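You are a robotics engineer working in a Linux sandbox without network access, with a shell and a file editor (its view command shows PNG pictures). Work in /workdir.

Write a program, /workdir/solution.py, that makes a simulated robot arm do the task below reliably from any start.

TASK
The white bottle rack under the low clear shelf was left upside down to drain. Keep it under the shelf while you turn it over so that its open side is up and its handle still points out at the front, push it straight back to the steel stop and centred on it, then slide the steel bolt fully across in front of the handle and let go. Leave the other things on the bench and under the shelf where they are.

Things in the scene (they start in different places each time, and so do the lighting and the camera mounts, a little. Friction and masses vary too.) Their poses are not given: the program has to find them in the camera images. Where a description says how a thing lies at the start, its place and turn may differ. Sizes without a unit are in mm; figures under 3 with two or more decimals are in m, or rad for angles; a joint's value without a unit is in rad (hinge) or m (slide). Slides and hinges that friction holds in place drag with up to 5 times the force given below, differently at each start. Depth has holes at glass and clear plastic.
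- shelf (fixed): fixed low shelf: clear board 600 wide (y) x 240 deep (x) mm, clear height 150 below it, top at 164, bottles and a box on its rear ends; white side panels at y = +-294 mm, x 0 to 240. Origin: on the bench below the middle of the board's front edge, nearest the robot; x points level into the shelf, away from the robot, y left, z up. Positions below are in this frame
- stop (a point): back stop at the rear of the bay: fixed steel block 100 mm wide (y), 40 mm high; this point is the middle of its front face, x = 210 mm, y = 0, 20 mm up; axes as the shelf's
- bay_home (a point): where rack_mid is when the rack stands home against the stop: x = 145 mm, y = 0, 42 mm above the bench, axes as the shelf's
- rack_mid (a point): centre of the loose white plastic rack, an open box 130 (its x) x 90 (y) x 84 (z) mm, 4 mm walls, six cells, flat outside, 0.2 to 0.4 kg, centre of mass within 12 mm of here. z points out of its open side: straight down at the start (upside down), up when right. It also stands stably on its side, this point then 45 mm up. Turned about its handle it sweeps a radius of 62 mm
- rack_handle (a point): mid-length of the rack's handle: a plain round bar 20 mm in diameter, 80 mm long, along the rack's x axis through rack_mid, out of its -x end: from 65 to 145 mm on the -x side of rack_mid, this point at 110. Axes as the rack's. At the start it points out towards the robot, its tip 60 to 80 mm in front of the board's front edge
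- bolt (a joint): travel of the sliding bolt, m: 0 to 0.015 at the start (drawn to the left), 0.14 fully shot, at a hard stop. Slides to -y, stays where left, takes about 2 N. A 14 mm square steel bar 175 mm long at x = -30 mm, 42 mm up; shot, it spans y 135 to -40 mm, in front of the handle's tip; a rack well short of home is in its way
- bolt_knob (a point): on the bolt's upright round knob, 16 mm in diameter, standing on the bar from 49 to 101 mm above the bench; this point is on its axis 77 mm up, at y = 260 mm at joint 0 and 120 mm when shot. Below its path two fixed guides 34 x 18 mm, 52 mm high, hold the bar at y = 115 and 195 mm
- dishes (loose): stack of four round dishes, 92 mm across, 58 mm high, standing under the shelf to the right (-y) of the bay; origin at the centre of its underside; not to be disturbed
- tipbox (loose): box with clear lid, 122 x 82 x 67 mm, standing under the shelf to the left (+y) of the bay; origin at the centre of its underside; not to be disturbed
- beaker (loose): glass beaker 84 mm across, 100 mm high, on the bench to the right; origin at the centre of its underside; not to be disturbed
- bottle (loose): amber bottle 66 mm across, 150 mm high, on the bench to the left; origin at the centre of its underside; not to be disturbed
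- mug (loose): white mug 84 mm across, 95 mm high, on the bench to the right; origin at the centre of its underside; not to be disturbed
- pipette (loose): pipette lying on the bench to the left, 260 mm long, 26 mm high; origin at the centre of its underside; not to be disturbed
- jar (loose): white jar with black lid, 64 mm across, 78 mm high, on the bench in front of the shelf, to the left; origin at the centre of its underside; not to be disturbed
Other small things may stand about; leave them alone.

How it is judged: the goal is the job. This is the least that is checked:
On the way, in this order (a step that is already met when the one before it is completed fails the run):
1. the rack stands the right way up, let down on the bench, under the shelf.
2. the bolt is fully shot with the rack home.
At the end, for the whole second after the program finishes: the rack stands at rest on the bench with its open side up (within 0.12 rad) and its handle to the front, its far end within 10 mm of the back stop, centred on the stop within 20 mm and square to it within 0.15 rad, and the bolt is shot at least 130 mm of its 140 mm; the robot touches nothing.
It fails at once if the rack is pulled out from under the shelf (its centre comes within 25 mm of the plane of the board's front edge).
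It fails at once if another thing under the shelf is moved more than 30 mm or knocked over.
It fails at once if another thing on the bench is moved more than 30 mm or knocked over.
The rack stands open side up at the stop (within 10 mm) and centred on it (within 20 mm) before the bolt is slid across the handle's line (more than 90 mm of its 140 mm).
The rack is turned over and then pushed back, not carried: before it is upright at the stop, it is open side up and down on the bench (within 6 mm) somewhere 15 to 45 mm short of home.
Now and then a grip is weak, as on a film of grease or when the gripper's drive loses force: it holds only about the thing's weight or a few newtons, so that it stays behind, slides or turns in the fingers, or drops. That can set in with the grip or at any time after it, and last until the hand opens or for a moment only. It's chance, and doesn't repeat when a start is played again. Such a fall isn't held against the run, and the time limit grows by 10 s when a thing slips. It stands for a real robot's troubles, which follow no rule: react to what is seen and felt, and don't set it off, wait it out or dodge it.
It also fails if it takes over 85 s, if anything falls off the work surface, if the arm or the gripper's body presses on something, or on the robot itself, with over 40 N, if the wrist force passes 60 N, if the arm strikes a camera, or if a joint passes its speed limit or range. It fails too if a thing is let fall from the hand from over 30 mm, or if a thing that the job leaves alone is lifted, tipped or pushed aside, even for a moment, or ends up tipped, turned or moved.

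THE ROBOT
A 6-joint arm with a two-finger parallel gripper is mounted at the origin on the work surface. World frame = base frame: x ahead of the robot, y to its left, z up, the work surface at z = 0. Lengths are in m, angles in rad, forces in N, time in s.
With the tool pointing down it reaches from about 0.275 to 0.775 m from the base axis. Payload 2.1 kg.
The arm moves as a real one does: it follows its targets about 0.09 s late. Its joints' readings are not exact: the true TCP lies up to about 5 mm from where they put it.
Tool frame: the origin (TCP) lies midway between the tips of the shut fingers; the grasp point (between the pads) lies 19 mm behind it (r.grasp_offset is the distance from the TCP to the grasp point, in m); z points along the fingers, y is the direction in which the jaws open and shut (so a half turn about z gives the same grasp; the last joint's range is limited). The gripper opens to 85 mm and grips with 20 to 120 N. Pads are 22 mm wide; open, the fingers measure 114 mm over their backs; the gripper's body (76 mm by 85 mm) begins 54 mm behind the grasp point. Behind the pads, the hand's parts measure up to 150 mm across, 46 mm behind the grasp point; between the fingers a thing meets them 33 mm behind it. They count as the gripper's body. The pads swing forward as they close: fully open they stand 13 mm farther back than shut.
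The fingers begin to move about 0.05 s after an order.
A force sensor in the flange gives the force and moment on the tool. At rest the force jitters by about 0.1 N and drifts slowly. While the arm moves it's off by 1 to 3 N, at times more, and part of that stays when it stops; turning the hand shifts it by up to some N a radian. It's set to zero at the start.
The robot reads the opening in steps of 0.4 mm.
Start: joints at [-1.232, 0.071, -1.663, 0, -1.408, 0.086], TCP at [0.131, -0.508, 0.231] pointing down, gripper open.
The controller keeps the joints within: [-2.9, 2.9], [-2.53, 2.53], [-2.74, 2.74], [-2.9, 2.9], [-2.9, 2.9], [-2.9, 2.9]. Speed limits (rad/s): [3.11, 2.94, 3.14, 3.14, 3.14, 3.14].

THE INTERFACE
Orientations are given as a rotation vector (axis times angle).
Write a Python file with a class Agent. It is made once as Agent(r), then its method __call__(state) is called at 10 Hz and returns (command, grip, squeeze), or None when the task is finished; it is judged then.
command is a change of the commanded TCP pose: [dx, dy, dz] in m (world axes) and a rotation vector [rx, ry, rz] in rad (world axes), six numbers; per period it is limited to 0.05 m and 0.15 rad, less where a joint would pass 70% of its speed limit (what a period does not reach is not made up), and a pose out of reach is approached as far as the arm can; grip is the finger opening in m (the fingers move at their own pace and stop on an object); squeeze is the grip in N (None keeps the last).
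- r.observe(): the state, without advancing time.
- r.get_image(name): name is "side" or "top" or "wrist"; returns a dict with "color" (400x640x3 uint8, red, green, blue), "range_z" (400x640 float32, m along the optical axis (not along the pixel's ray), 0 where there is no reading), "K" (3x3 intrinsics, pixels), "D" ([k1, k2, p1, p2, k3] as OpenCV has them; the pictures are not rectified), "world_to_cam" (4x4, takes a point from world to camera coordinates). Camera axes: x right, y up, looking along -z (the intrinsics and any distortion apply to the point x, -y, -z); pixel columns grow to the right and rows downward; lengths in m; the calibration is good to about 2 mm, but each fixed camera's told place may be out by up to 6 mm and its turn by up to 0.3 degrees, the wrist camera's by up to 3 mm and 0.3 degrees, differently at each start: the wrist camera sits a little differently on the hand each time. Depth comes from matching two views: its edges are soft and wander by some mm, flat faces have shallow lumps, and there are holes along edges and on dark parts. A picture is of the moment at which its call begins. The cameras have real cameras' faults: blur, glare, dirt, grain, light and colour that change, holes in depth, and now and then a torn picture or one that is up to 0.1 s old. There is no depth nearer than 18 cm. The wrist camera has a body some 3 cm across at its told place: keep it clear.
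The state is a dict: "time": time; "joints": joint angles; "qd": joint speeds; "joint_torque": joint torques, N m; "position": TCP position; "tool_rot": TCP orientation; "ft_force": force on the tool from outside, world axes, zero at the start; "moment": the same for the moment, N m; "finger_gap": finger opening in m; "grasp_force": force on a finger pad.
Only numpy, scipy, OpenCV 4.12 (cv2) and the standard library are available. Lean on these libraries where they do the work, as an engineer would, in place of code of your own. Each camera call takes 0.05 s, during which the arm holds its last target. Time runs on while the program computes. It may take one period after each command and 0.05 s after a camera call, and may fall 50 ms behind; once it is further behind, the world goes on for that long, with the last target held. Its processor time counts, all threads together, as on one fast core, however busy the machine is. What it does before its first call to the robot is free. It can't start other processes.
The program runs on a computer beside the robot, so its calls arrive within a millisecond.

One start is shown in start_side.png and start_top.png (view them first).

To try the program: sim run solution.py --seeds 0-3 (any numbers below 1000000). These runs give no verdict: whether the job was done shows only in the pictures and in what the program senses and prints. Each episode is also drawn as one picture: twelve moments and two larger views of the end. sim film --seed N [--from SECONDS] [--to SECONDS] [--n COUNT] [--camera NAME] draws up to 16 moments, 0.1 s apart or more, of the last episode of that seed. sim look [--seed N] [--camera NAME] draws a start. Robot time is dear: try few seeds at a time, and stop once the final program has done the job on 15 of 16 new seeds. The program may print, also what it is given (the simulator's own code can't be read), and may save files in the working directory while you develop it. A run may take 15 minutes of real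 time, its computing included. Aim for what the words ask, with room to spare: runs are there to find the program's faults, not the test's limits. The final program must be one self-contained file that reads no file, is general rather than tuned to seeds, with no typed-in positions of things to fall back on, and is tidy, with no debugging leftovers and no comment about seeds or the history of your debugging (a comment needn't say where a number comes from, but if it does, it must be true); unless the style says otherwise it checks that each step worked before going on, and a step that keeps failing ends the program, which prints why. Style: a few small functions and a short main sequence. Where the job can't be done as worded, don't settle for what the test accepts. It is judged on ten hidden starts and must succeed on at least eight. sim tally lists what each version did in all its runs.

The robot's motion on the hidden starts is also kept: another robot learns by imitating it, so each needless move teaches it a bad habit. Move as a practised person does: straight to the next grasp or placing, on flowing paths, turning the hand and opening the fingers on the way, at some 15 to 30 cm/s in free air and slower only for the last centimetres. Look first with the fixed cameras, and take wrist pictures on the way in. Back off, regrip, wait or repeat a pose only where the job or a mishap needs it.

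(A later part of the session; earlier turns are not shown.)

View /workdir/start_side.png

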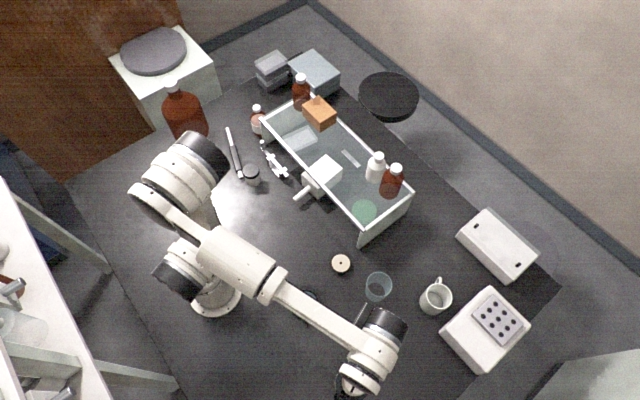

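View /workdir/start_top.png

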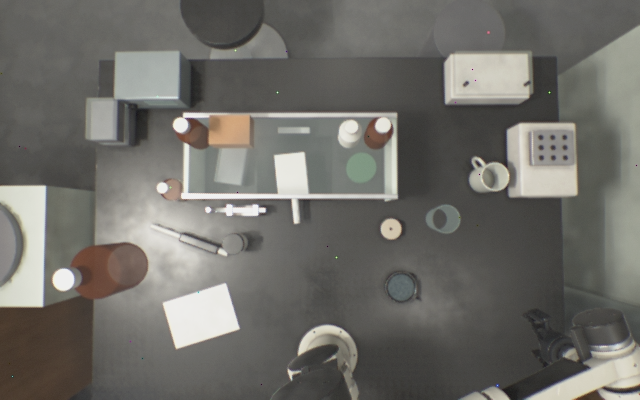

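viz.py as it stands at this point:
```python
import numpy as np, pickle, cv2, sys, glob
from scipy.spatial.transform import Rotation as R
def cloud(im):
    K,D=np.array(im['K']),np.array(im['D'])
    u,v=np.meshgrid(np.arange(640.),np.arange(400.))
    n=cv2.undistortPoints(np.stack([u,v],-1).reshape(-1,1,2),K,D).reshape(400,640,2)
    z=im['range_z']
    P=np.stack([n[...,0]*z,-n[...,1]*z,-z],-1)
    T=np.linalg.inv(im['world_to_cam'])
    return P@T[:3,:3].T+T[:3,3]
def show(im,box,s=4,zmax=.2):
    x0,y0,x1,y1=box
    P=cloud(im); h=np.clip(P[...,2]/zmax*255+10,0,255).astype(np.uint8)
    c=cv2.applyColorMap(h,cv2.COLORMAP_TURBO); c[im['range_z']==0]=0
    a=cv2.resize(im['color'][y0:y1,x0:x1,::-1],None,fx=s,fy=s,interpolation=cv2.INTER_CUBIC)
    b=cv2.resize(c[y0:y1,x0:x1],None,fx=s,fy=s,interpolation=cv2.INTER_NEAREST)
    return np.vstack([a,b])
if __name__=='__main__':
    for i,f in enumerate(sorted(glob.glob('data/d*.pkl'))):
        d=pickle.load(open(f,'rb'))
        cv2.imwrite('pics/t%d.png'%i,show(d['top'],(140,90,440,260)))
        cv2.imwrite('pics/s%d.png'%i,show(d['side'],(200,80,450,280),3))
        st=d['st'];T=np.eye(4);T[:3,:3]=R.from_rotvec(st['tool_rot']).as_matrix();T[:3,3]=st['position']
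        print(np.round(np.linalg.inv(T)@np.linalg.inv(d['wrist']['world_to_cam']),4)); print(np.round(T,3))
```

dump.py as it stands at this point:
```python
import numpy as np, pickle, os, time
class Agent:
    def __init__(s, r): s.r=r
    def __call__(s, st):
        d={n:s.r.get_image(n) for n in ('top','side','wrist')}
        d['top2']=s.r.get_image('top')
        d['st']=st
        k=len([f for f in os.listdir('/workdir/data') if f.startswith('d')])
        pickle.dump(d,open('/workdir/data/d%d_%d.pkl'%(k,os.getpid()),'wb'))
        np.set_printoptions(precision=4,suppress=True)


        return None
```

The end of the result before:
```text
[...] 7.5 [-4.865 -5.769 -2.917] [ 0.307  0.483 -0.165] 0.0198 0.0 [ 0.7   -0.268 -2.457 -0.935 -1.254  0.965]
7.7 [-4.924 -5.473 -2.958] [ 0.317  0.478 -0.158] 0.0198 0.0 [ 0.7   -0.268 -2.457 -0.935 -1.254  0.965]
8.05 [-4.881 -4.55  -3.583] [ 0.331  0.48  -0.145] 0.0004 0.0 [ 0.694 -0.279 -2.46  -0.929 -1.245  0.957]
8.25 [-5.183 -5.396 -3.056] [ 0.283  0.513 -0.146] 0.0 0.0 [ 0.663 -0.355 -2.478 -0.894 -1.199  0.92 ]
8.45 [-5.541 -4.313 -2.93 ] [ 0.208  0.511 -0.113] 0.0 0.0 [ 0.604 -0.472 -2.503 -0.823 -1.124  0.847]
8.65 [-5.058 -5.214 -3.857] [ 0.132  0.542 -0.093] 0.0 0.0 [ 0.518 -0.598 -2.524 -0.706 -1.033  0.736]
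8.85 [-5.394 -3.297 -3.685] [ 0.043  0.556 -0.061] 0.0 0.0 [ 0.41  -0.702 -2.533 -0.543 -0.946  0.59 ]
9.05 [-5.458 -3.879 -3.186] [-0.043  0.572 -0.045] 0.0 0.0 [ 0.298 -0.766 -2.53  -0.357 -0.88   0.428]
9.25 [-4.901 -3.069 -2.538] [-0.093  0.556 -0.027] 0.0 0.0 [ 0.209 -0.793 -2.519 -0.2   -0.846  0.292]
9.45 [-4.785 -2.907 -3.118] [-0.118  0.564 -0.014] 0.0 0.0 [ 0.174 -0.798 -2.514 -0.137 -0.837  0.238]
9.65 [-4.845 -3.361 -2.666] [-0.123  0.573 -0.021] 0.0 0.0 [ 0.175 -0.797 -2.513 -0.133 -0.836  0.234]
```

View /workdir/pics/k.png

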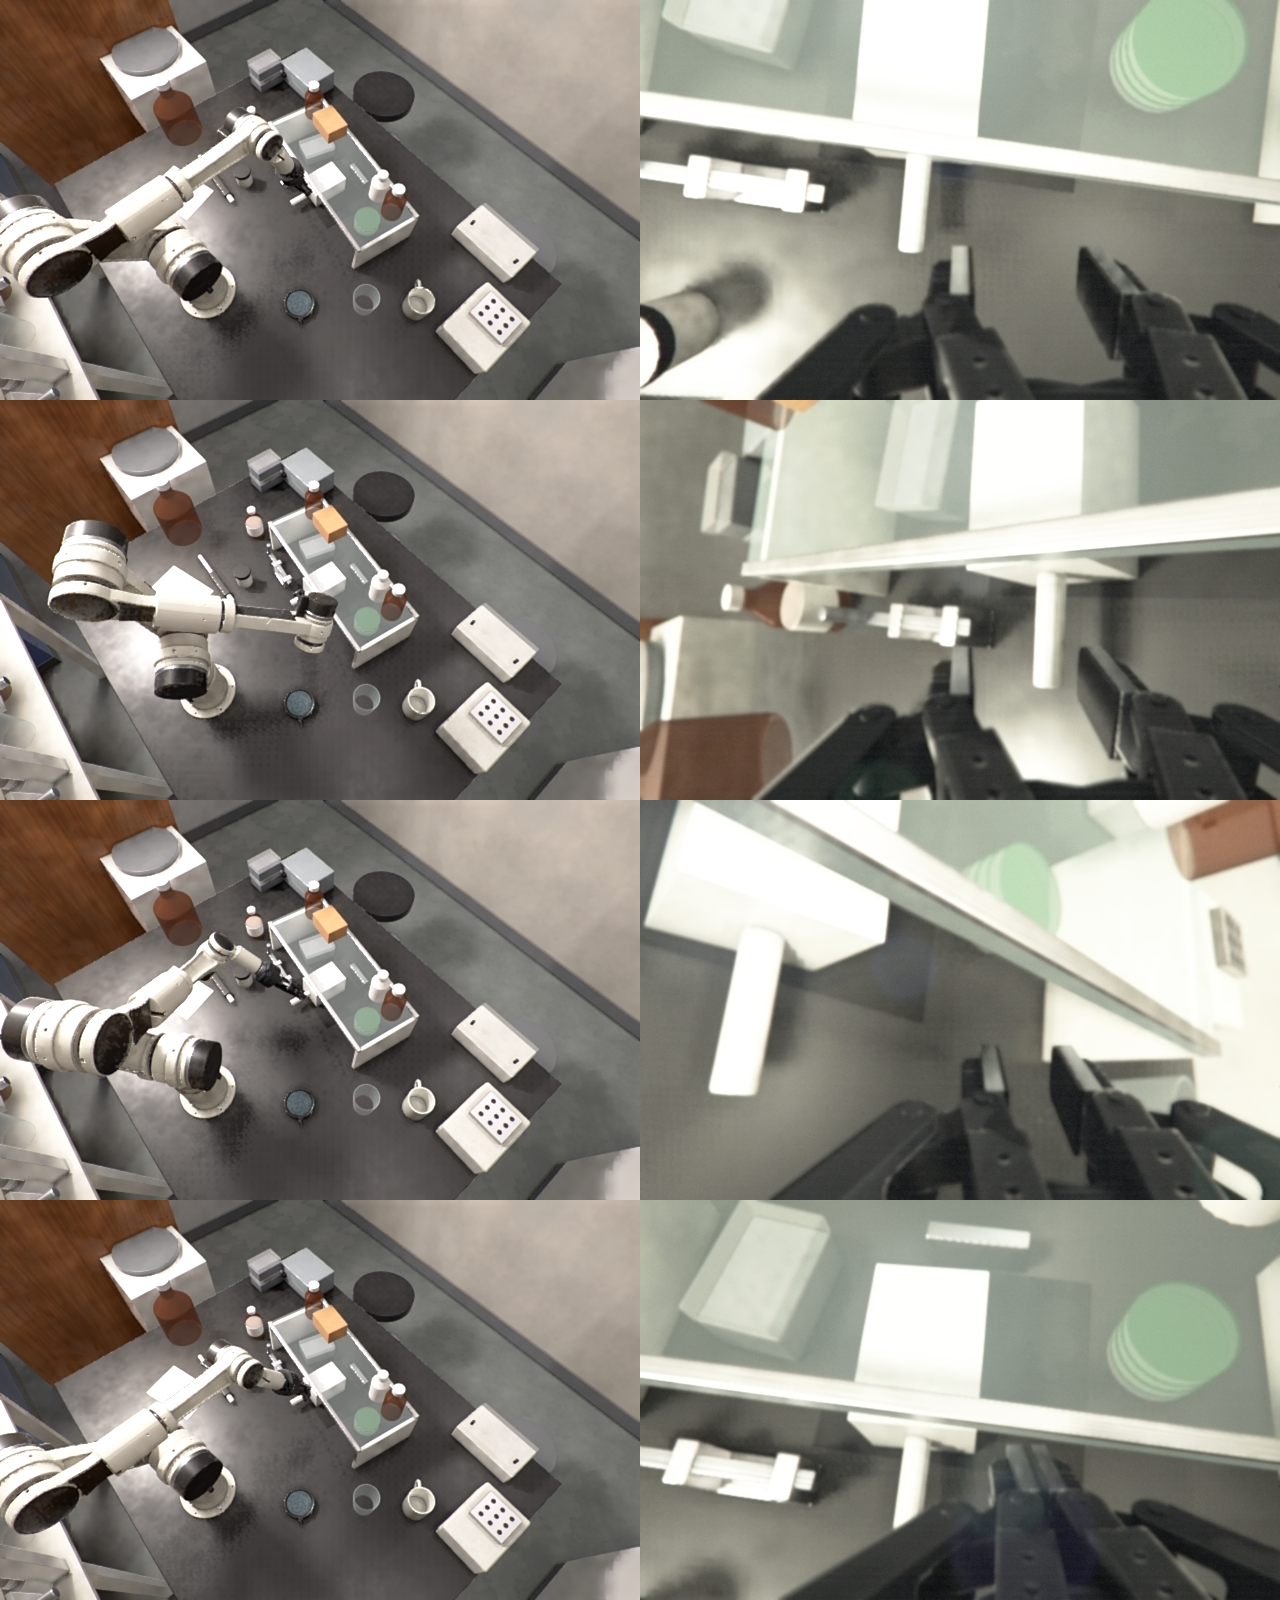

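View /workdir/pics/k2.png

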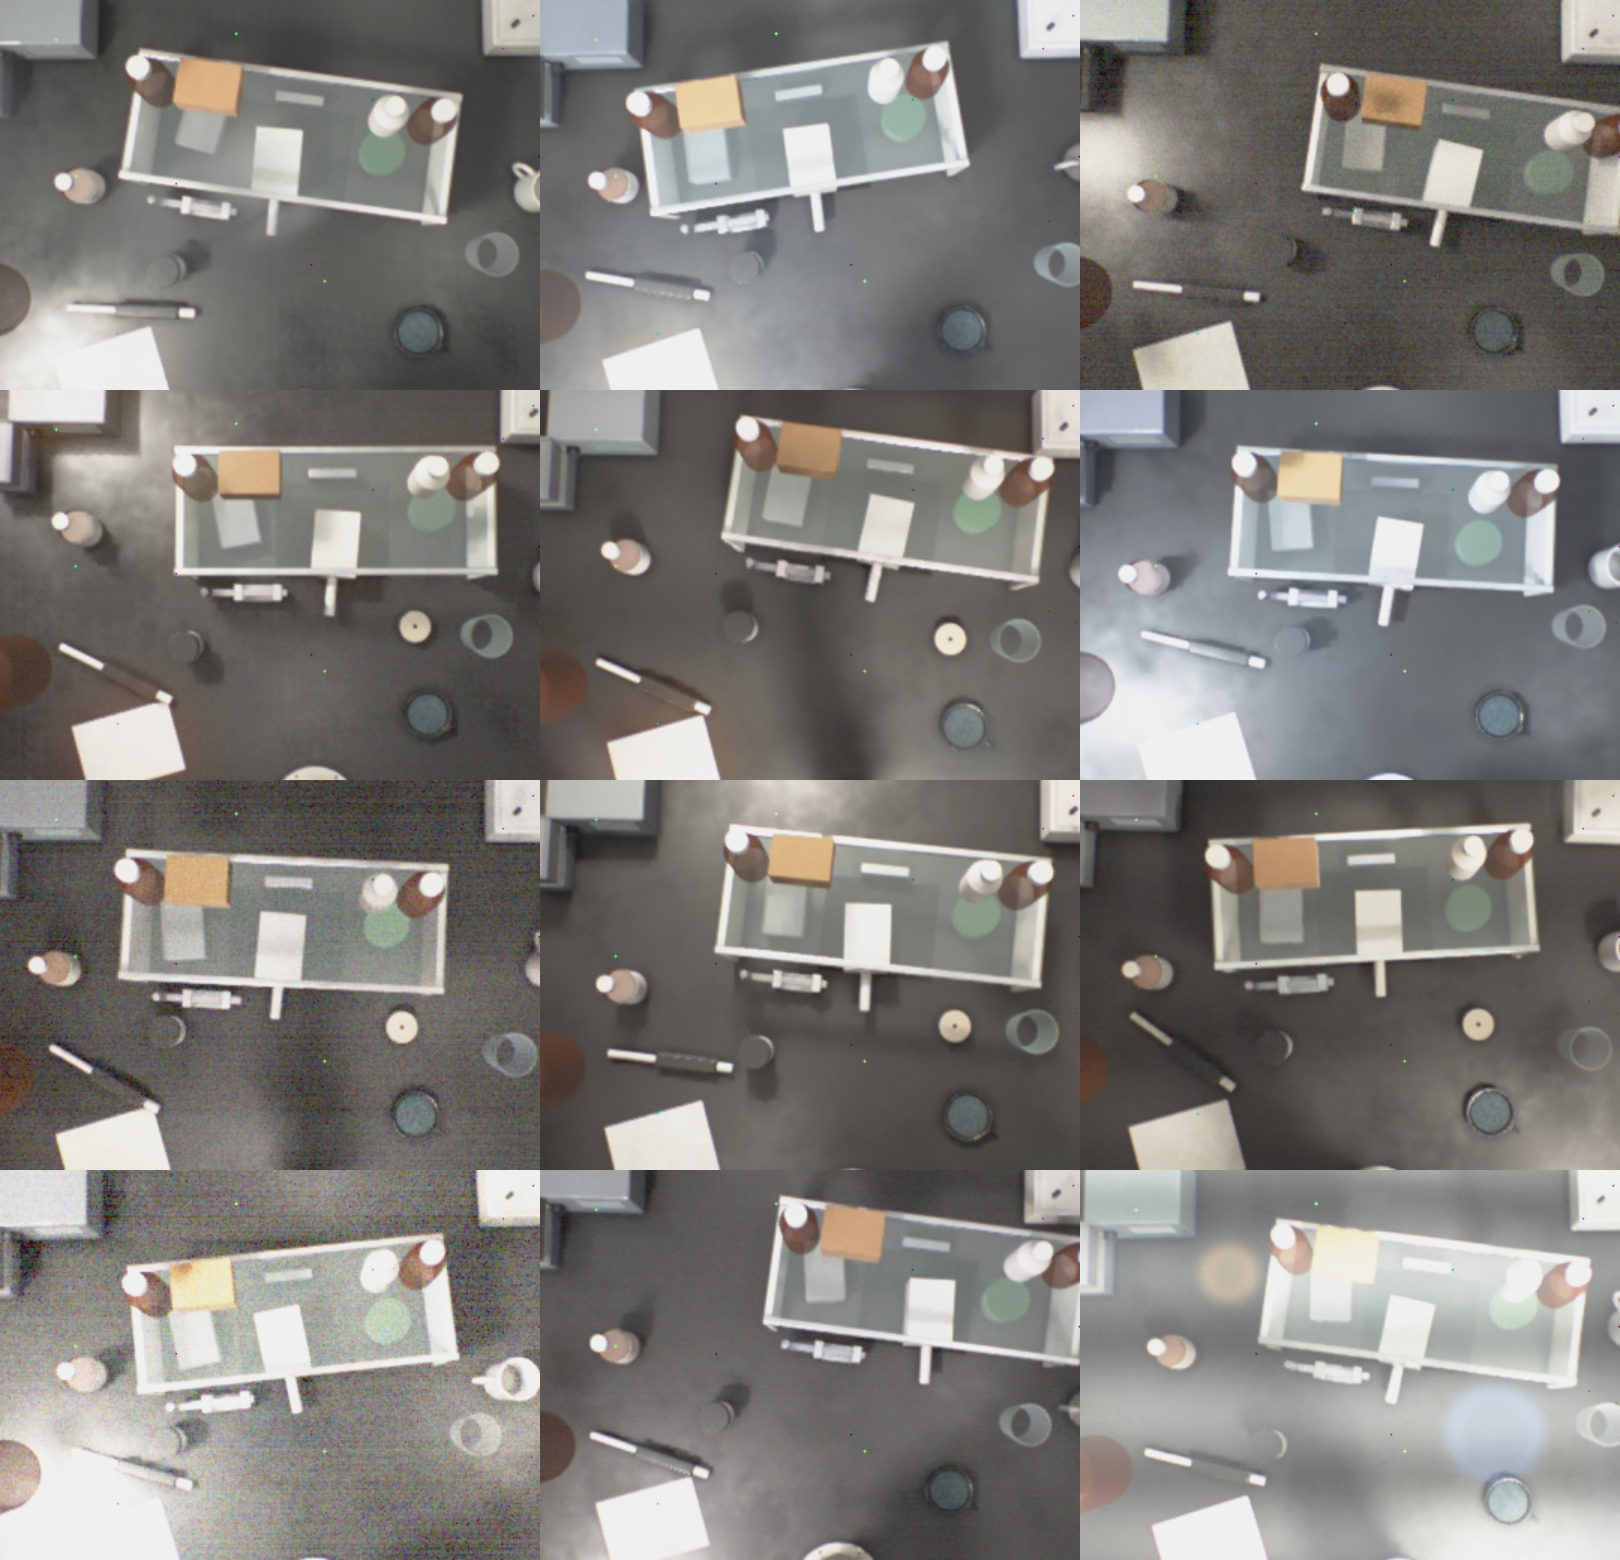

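```bash
cd /workdir; cat > v3.py <<'E'
from viz import *
log,ims=pickle.load(open('data/kin.pkl','rb'))
cv2.imwrite('pics/k.png',np.vstack([np.hstack([show(ims[2*j+i][1]['wrist'],(0,0,640,400),1) for i in range(2)]) for j in range(2)]))
out=[]
for s in range(12):
    d=pickle.load(open('data/s%d.pkl'%s,'rb'))
    img=np.zeros((250,500,3),np.uint8)
    for ch,n in ((1,'top'),(2,'side')):
        P=cloud(d[n])[d[n]['range_z']>0]
        for lo,hi,val in ((.025,.11,110),(.15,.175,255)):
            q=P[(P[:,2]>lo)&(P[:,2]<hi)]
            u=((.5-q[:,1])/.002).astype(int);v=((.85-q[:,0])/.002).astype(int);k=(u>=0)&(u<500)&(v>=0)&(v<250)
            img[v[k],u[k],ch]=val
        b=P[(abs(P[:,2])<.02)&(abs(P[:,0]-.35)<.12)&(abs(P[:,1])<.3)]
        print(s,n,np.median(b[:,2]).round(4),b[:,2].std().round(4),end='  ')
    print()
    out.append(img)
cv2.imwrite('pics/k2.png',np.vstack([np.hstack(out[3*j:3*j+3]) for j in range(4)]))
E
python3 v3.py
```

View /workdir/pics/k.png

View /workdir/pics/k2.png

```text
0 top 0.006 0.0033  0 side -0.0051 0.0051  
1 top 0.0012 0.0037  1 side -0.0033 0.0045  
2 top 0.0 0.0042  2 side -0.0034 0.005  
3 top 0.0036 0.0037  3 side -0.0018 0.0049  
4 top -0.0044 0.0046  4 side -0.0087 0.0056  
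5 top -0.0024 0.0042  5 side 0.0072 0.0039  
6 top 0.0063 0.0033  6 side -0.0014 0.0047  
7 top 0.001 0.0042  7 side -0.0008 0.0048  
8 top 0.0056 0.0034  8 side -0.0103 0.0061  
9 top 0.0035 0.0035  9 side -0.0009 0.0045  
10 top -0.0054 0.004  10 side 0.004 0.0042  
11 top 0.0043 0.0035  11 side 0.0056 0.004
```

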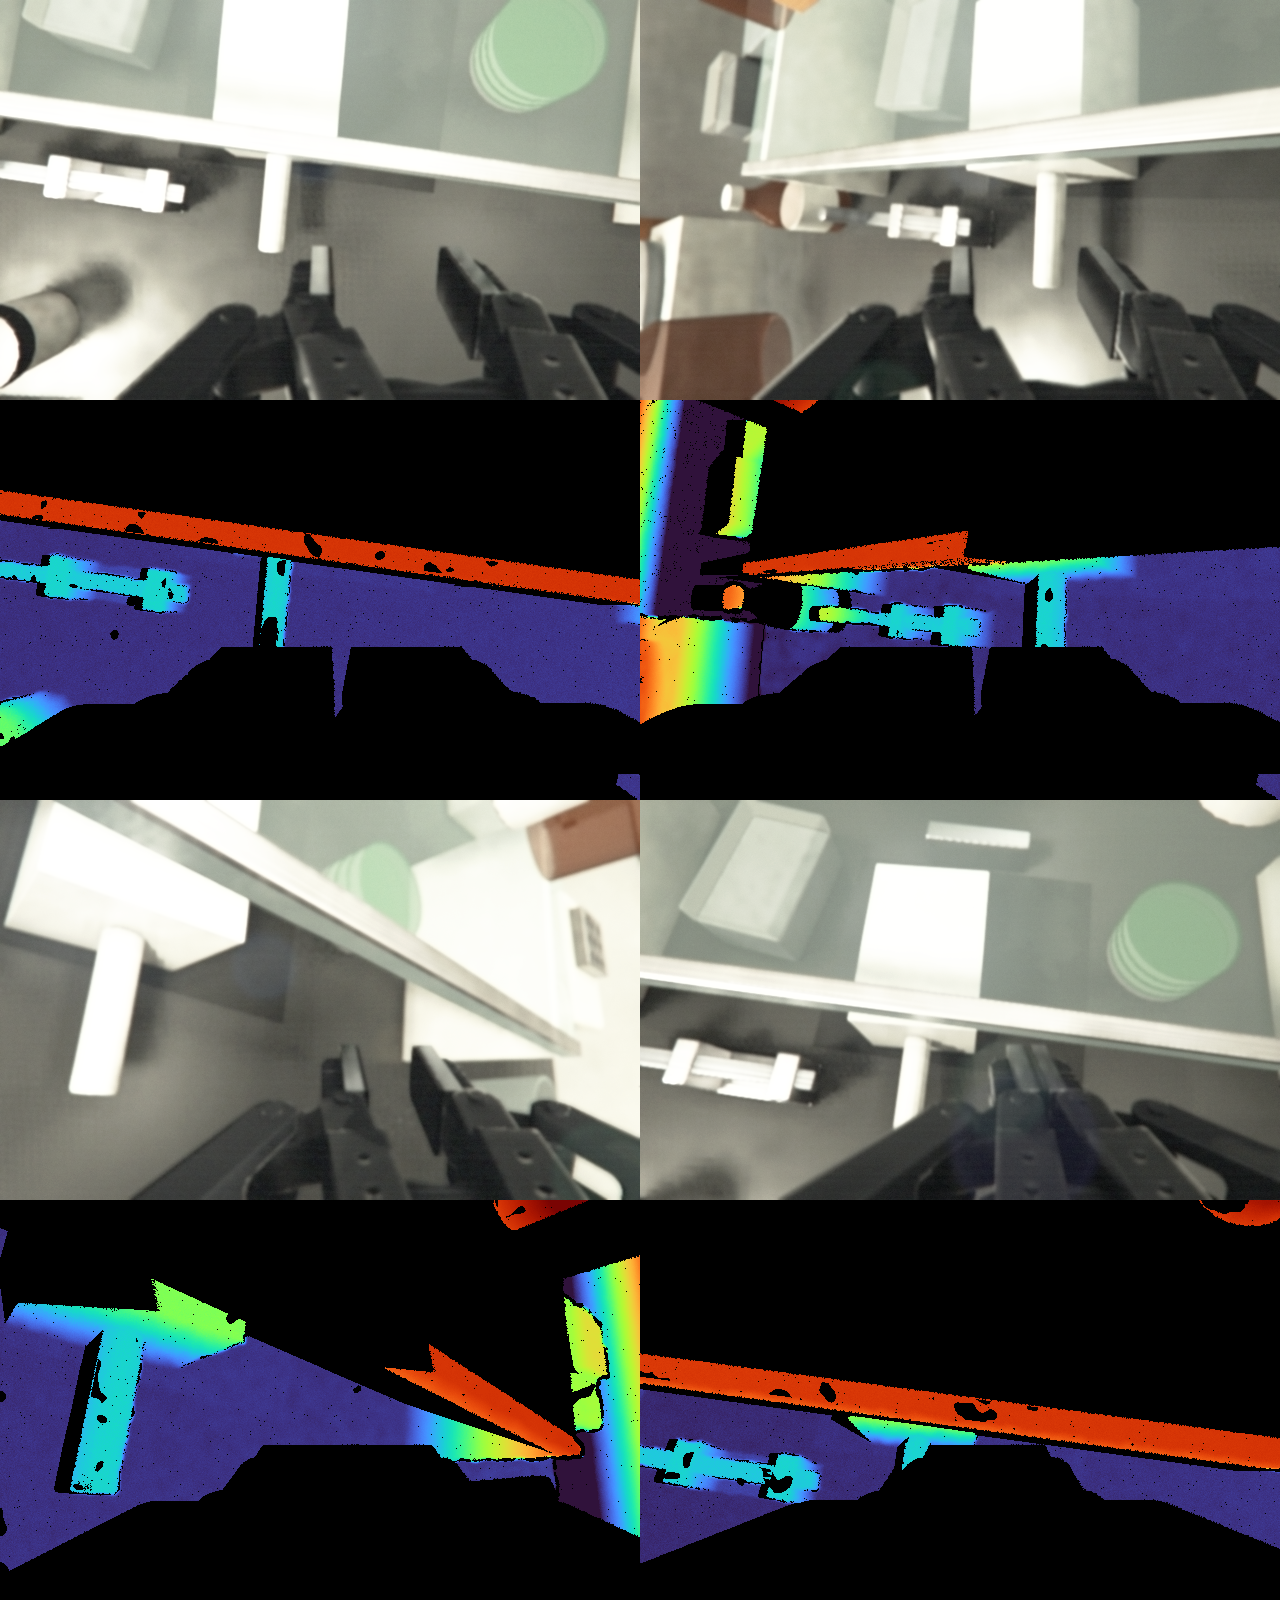

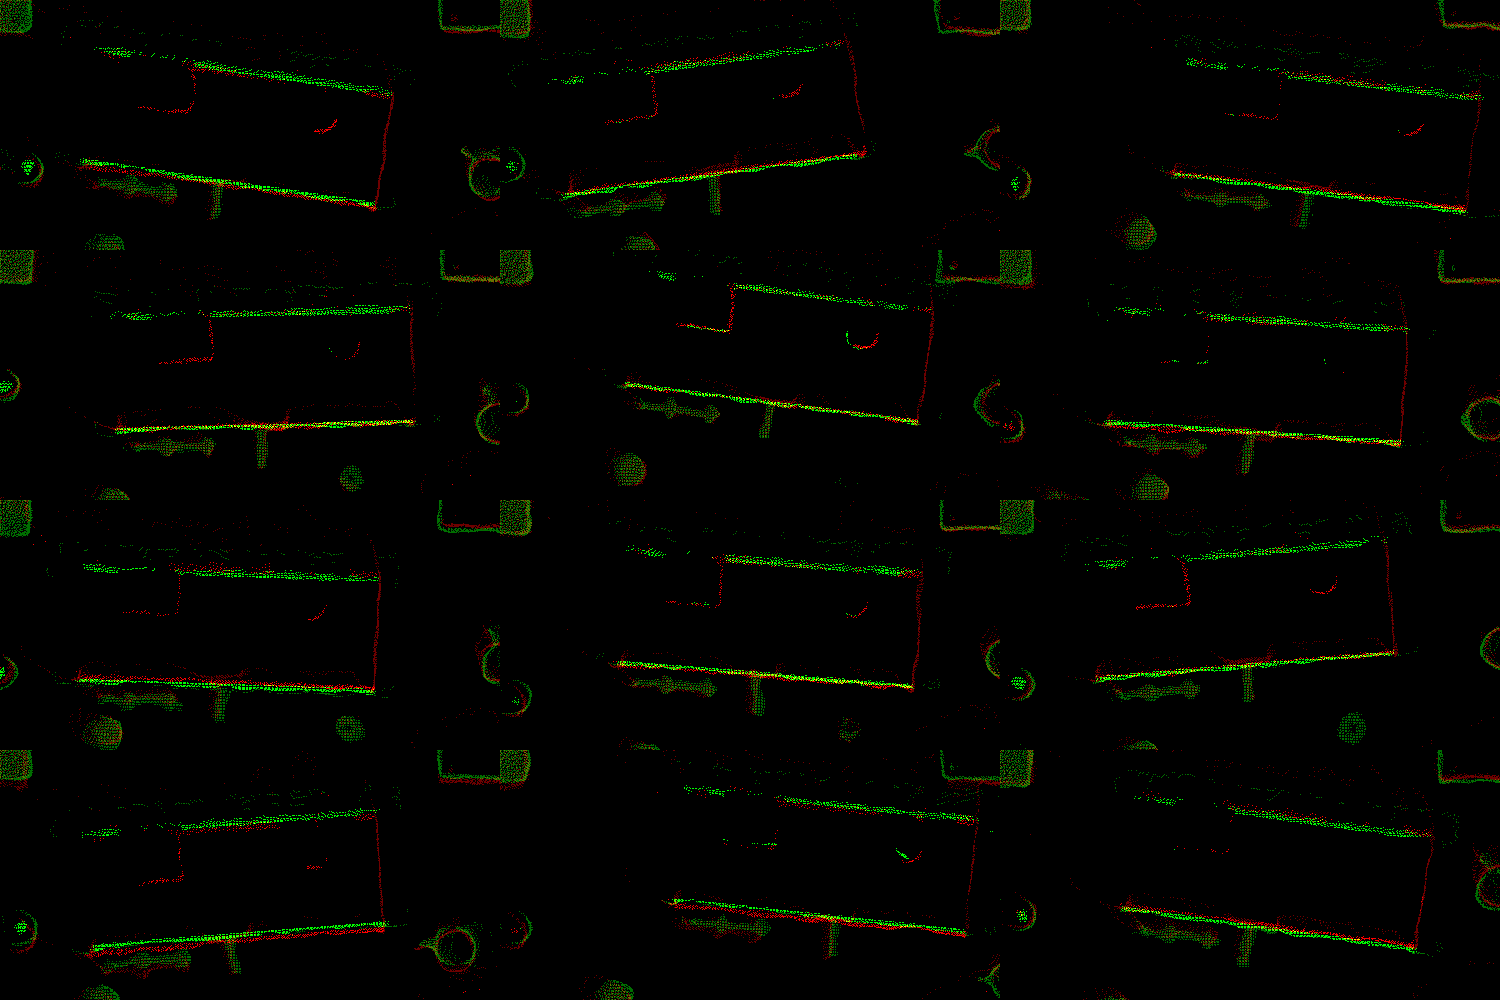

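```bash
cd /workdir; for s in $(seq 20 55); do f=$(sim look --seed $s --camera top | sed 's/picture: //'); mv $f data/look$s.png; done; python3 -c "
import cv2,numpy as np
im=[cv2.imread('data/look%d.png'%s)[90:310,150:490] for s in range(20,56)]
for i,a in enumerate(im): cv2.putText(a,str(20+i),(2,14),0,.5,(0,255,255))
cv2.imwrite('pics/k.png',np.vstack([np.hstack(im[6*j:6*j+6]) for j in range(6)]))"
```

View /workdir/pics/k.png

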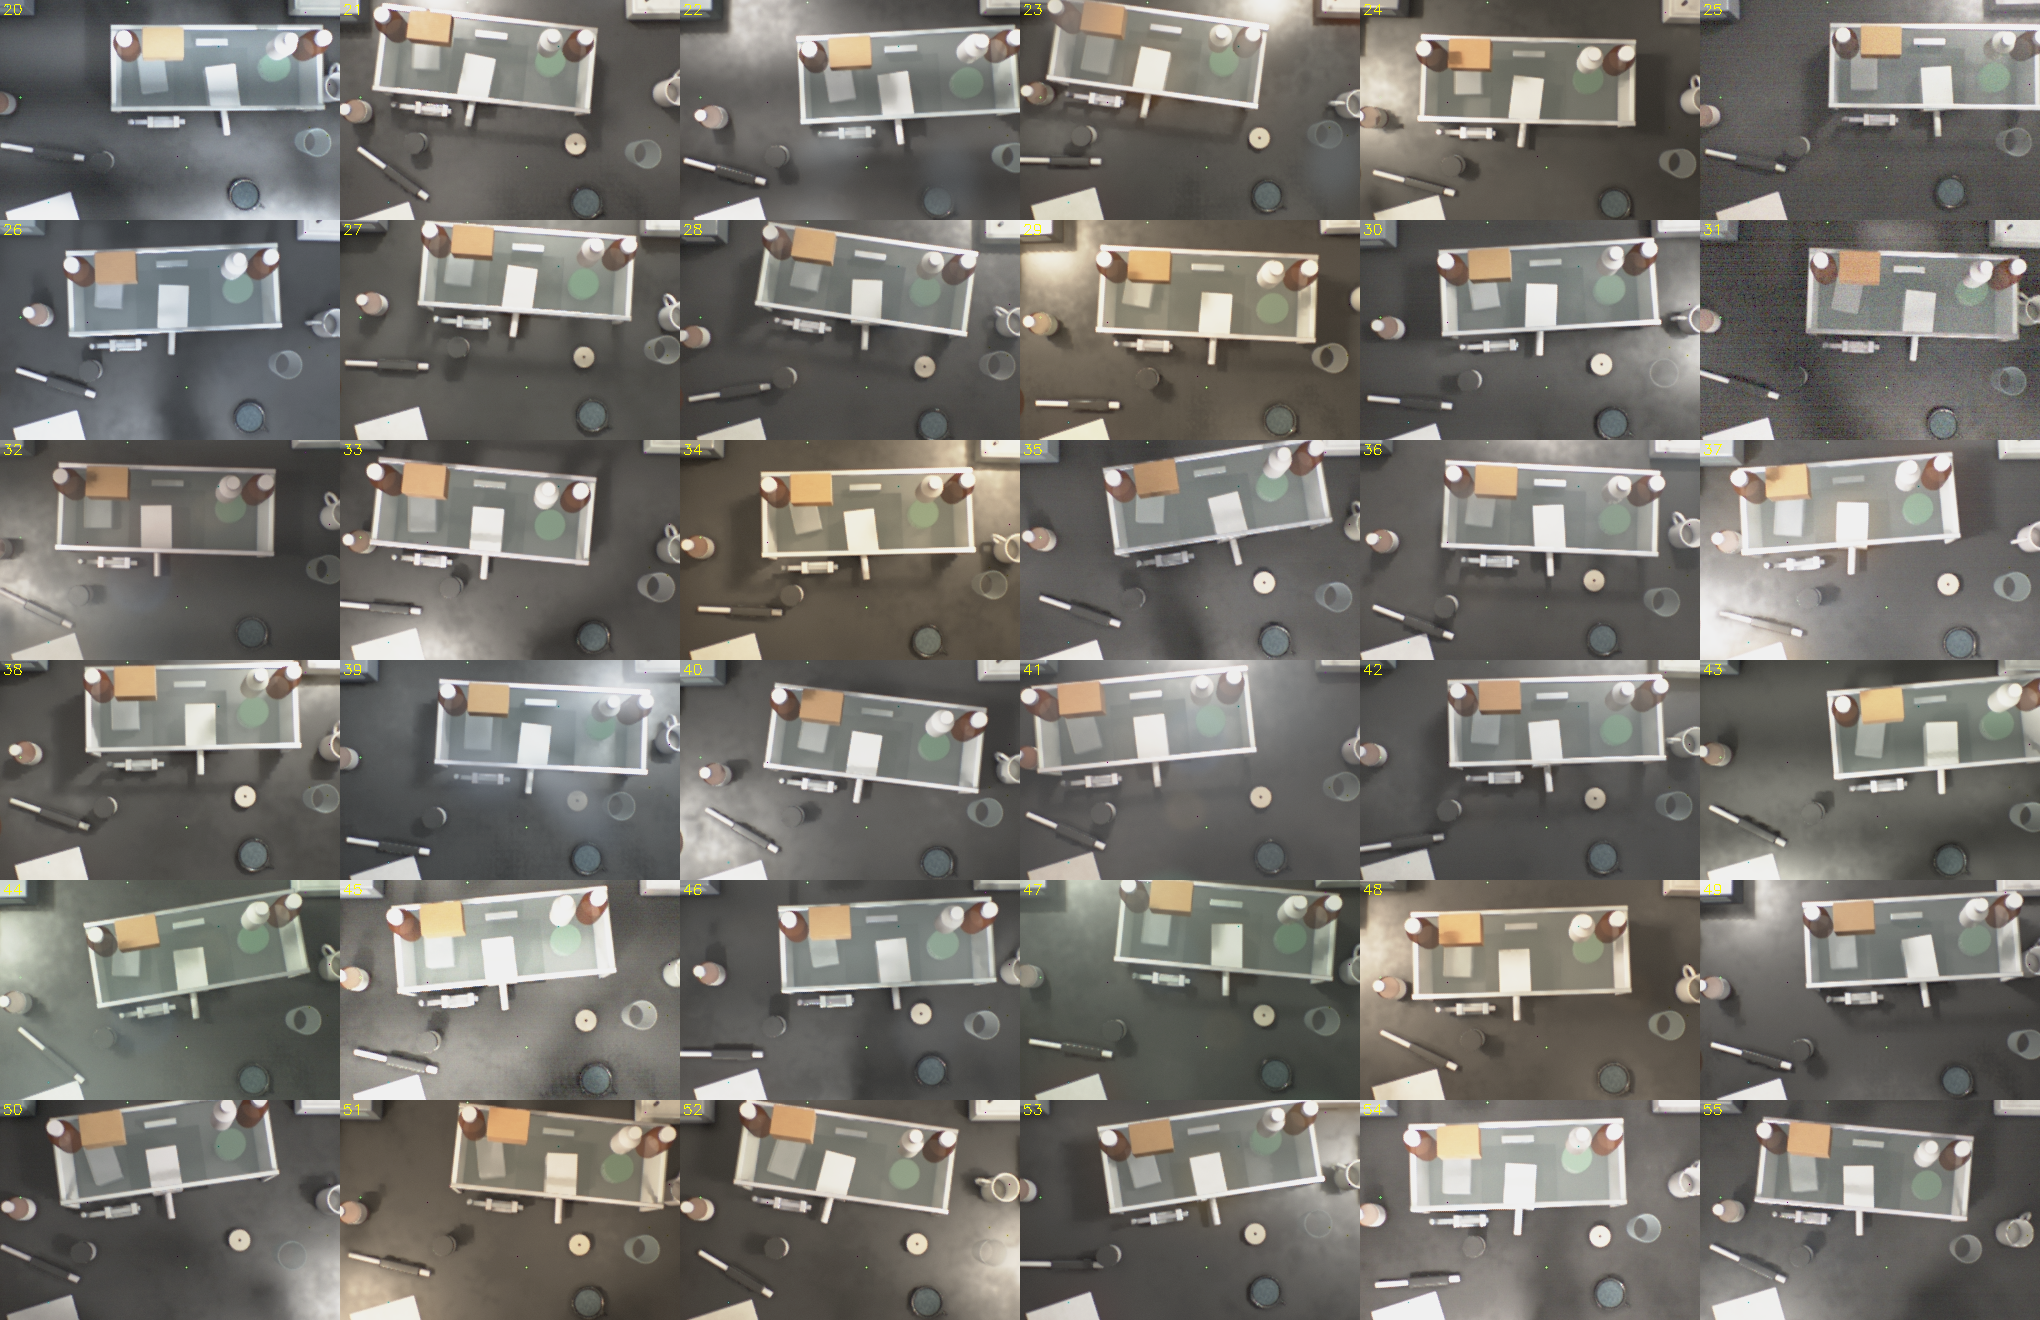

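```bash
cd /workdir; for s in 33 46 51 35 37; do sim run dump.py --seeds $s >/dev/null; f=$(ls data/d*_*.pkl); mv $f data/s$s.pkl; done
cat > arm.py <<'E'
import numpy as np
from scipy.spatial.transform import Rotation as R
from scipy.optimize import least_squares
AX=np.array([[0,0,1],[0,1,0],[0,-1,0],[0,0,1],[0,-1,0],[0,0,1.]])
OFF=np.array([[0,.0087,.291],[0,0,.3464],[0,0,.5053],[0,-.054,0],[0,0,.3233],[0,0,0]])
def fk(q):
    r=np.eye(3);p=np.zeros(3);F=[]
    for i in range(6):
        r=r@R.from_rotvec(AX[i]*q[i]).as_matrix();p=p+r@OFF[i];F.append((r,p))
    return p,r@np.diag([-1,-1,1]),F
def ik(p,r,q0):
    def f(q):
        a,b,_=fk(q);return np.r_[a-p,.3*R.from_matrix(b@r.T).as_rotvec()]
    return least_squares(f,q0).x
E
cat > v4.py <<'E'
from viz import *; from arm import *
log,ims=pickle.load(open('data/kin.pkl','rb'))
img=np.zeros((1200,1500,3),np.uint8)
def plot(Q,row,col):
    for j,(a,b) in enumerate([(0,2),(1,2),(0,1)]):
        u=(Q[:,a]*1250+250).astype(int);v=(300-Q[:,b]*1250).astype(int);k=(u>=0)&(u<500)&(v>=0)&(v<600)
        img[v[k]+600*row,u[k]+500*j]=col
for r in range(2):
  for j in range(3):
    for g in range(-3,4):
        cv2.line(img,(500*j+250+int(g*62.5),600*r),(500*j+250+int(g*62.5),600*r+600),(90,)*3 if g==0 else (40,)*3)
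    for g in range(-4,5):
        cv2.line(img,(500*j,600*r+300+int(g*62.5)),(500*j+500,600*r+300+int(g*62.5)),(90,)*3 if g==0 else (40,)*3)
for (st,d),col in zip(ims,[(0,0,255),(0,255,0),(255,128,0),(0,255,255)]):
    p,r,F=fk(st['joints'])
    for n in('top','side'):
        P=cloud(d[n])[d[n]['range_z']>0];P=P[P[:,2]>.178]
        Q=(P-F[3][1])@F[3][0]; plot(Q[np.linalg.norm(Q,axis=1)<.2],0,col)
        Q=(P-(p-r[:,2]*.15))@r; plot(Q[np.linalg.norm(Q[:,:2],axis=1)<.11],1,col)
cv2.imwrite('pics/k.png',img)
E
python3 v4.py
cat > v5.py <<'E'
from viz import *
from scipy import ndimage
def find_shelf(P):
    q=P[(P[:,2]>.148)&(P[:,2]<.178)][:,:2]
    best=(0,)
    for yaw in np.arange(-.5,.5,.01):
        s=q@[np.cos(yaw),np.sin(yaw)]
        h=ndimage.uniform_filter1d(np.histogram(s,500,(0,1))[0].astype(float),7)
        sc=np.sqrt(h[:-113]*h[113:]);i=sc.argmax()
        if sc[i]>best[0]: best=(sc[i],yaw,i*.002+.001)
    _,yaw,x=best
    for _ in range(3):
        c,s=np.cos(yaw),np.sin(yaw);L=q@np.array([[c,-s],[s,c]]);k=abs(L[:,0]-x)<.012
        k&=abs(L[:,1]-np.median(L[k,1]))<.35
        a,x=np.polyfit(L[k,1],L[k,0],1);yaw-=a
    lo,hi=np.percentile(L[k,1],[1,99])
    return yaw,np.array([[c,-s],[s,c]])@[x,(lo+hi)/2],hi-lo,k.sum(),best[0],np.percentile(L[k,0]-x+a*0,[5,95])
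np.set_printoptions(precision=3,suppress=True,linewidth=200)
for sd in list(range(12))+[33,46,51,35,37]:
    d=pickle.load(open('data/s%d.pkl'%sd,'rb'))
    P=cloud(d['top'])[d['top']['range_z']>0];P[:,2]-=np.median(P[abs(P[:,2])<.02,2])
    yaw,o,w,n,b,pp=find_shelf(P)
    L=(P-[*o,0])@R.from_euler('z',yaw).as_matrix()
    h=L[(abs(L[:,1])<.07)&(L[:,0]>-.1)&(L[:,0]<-.012)&(L[:,2]>.03)&(L[:,2]<.07)]
    j=L[(L[:,1]>.06)&(L[:,1]<.45)&(L[:,0]>-.25)&(L[:,0]<-.06)&(L[:,2]>.06)&(L[:,2]<.09)]
    sp=L[(L[:,1]<-.05)&(L[:,1]>-.33)&(L[:,0]>-.22)&(L[:,0]<-.05)&(L[:,2]>.02)&(L[:,2]<.09)]
    print(sd,round(yaw,3),o,round(w,3),n,round(b),pp,'h',len(h),h[:,0].min().round(3),h[:,1].mean().round(3),'jar',np.median(j,0),'sp',np.median(sp,0) if len(sp)>100 else '')
    if sd==0:
        for st,dd in pickle.load(open('data/kin.pkl','rb'))[1]:
            W=(cloud(dd['wrist'])[dd['wrist']['range_z']>0]-[*o,0])@R.from_euler('z',yaw).as_matrix()
            r=W[(abs(W[:,0])<.03)&(W[:,2]>.14)&(abs(W[:,1])<.25)];print('   rim',np.percentile(r,[2,50,98],axis=0).T.ravel() if len(r) else 0)
E
python3 v5.py
```

View /workdir/pics/k.png

```text
0 -0.15 [0.485 0.044] 0.576 641 84 [-0.005  0.004] h 95 -0.073 0.015 jar [-0.17   0.211  0.075] sp 
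   rim [-0.016 -0.009 -0.003 -0.181 -0.024  0.143  0.164  0.166  0.168]
   rim [-0.017 -0.012 -0.005 -0.018  0.045  0.231  0.154  0.166  0.167]
   rim [-0.014 -0.012 -0.002 -0.242 -0.129 -0.071  0.152  0.166  0.167]
   rim [-0.017 -0.011 -0.003 -0.168 -0.026  0.139  0.152  0.165  0.167]
1 0.135 [0.498 0.084] 0.574 629 74 [-0.004  0.004] h 121 -0.076 -0.007 jar [-0.132  0.155  0.075] sp 
2 -0.129 [ 0.464 -0.141] 0.573 705 78 [-0.004  0.004] h 98 -0.075 0.024 jar [-0.128  0.344  0.076] sp 
3 0.028 [ 0.498 -0.027] 0.583 648 82 [-0.004  0.004] h 125 -0.082 0.005 jar [-0.15   0.302  0.075] sp [-0.111 -0.174  0.025]
4 -0.13 [ 0.544 -0.042] 0.582 679 71 [-0.004  0.004] h 110 -0.071 0.003 jar [-0.169  0.259  0.076] sp [-0.134 -0.171  0.024]
5 -0.069 [ 0.485 -0.007] 0.584 716 85 [-0.005  0.004] h 135 -0.082 0.009 jar [-0.129  0.194  0.075] sp 
6 -0.039 [0.478 0.047] 0.578 630 79 [-0.005  0.004] h 113 -0.07 0.01 jar [-0.107  0.231  0.074] sp [-0.077 -0.25   0.024]
7 -0.082 [ 0.501 -0.03 ] 0.576 698 80 [-0.004  0.004] h 143 -0.081 0.011 jar [-0.188  0.218  0.077] sp [-0.095 -0.176  0.023]
8 0.088 [0.518 0.01 ] 0.578 652 77 [-0.004  0.004] h 97 -0.071 -0.002 jar [-0.161  0.218  0.076] sp [-0.143 -0.202  0.024]
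9 0.084 [0.48  0.028] 0.566 614 79 [-0.005  0.004] h 108 -0.075 0.01 jar [-0.108  0.275  0.075] sp 
10 -0.11 [ 0.519 -0.136] 0.577 604 75 [-0.004  0.004] h 114 -0.078 -0.036 jar [-0.204  0.38   0.078] sp 
11 -0.14 [ 0.492 -0.038] 0.579 635 75 [-0.004  0.004] h 143 -0.082 0.04 jar [-0.208  0.276  0.075] sp 
33 -0.078 [0.46  0.118] 0.58 670 87 [-0.004  0.004] h 140 -0.099 -0.002 jar [-0.11   0.082  0.078] sp 
46 0.037 [ 0.479 -0.088] 0.579 625 79 [-0.004  0.004] h 115 -0.071 -0.034 jar [-0.106  0.343  0.075] sp [-0.091 -0.11   0.024]
51 -0.087 [ 0.533 -0.105] 0.577 737 74 [-0.005  0.004] h 105 -0.075 -0.022 jar [-0.175  0.315  0.076] sp [-0.133 -0.097  0.022]
35 0.135 [ 0.527 -0.065] 0.584 755 85 [-0.005  0.004] h 152 -0.082 -0.042 jar [-0.138  0.281  0.077] sp [-0.15  -0.114  0.024]
37 0.063 [0.514 0.089] 0.582 838 87 [-0.005  0.005] h 126 -0.079 0.011 jar [-0.142  0.144  0.076] sp [-0.137 -0.279  0.024]
```

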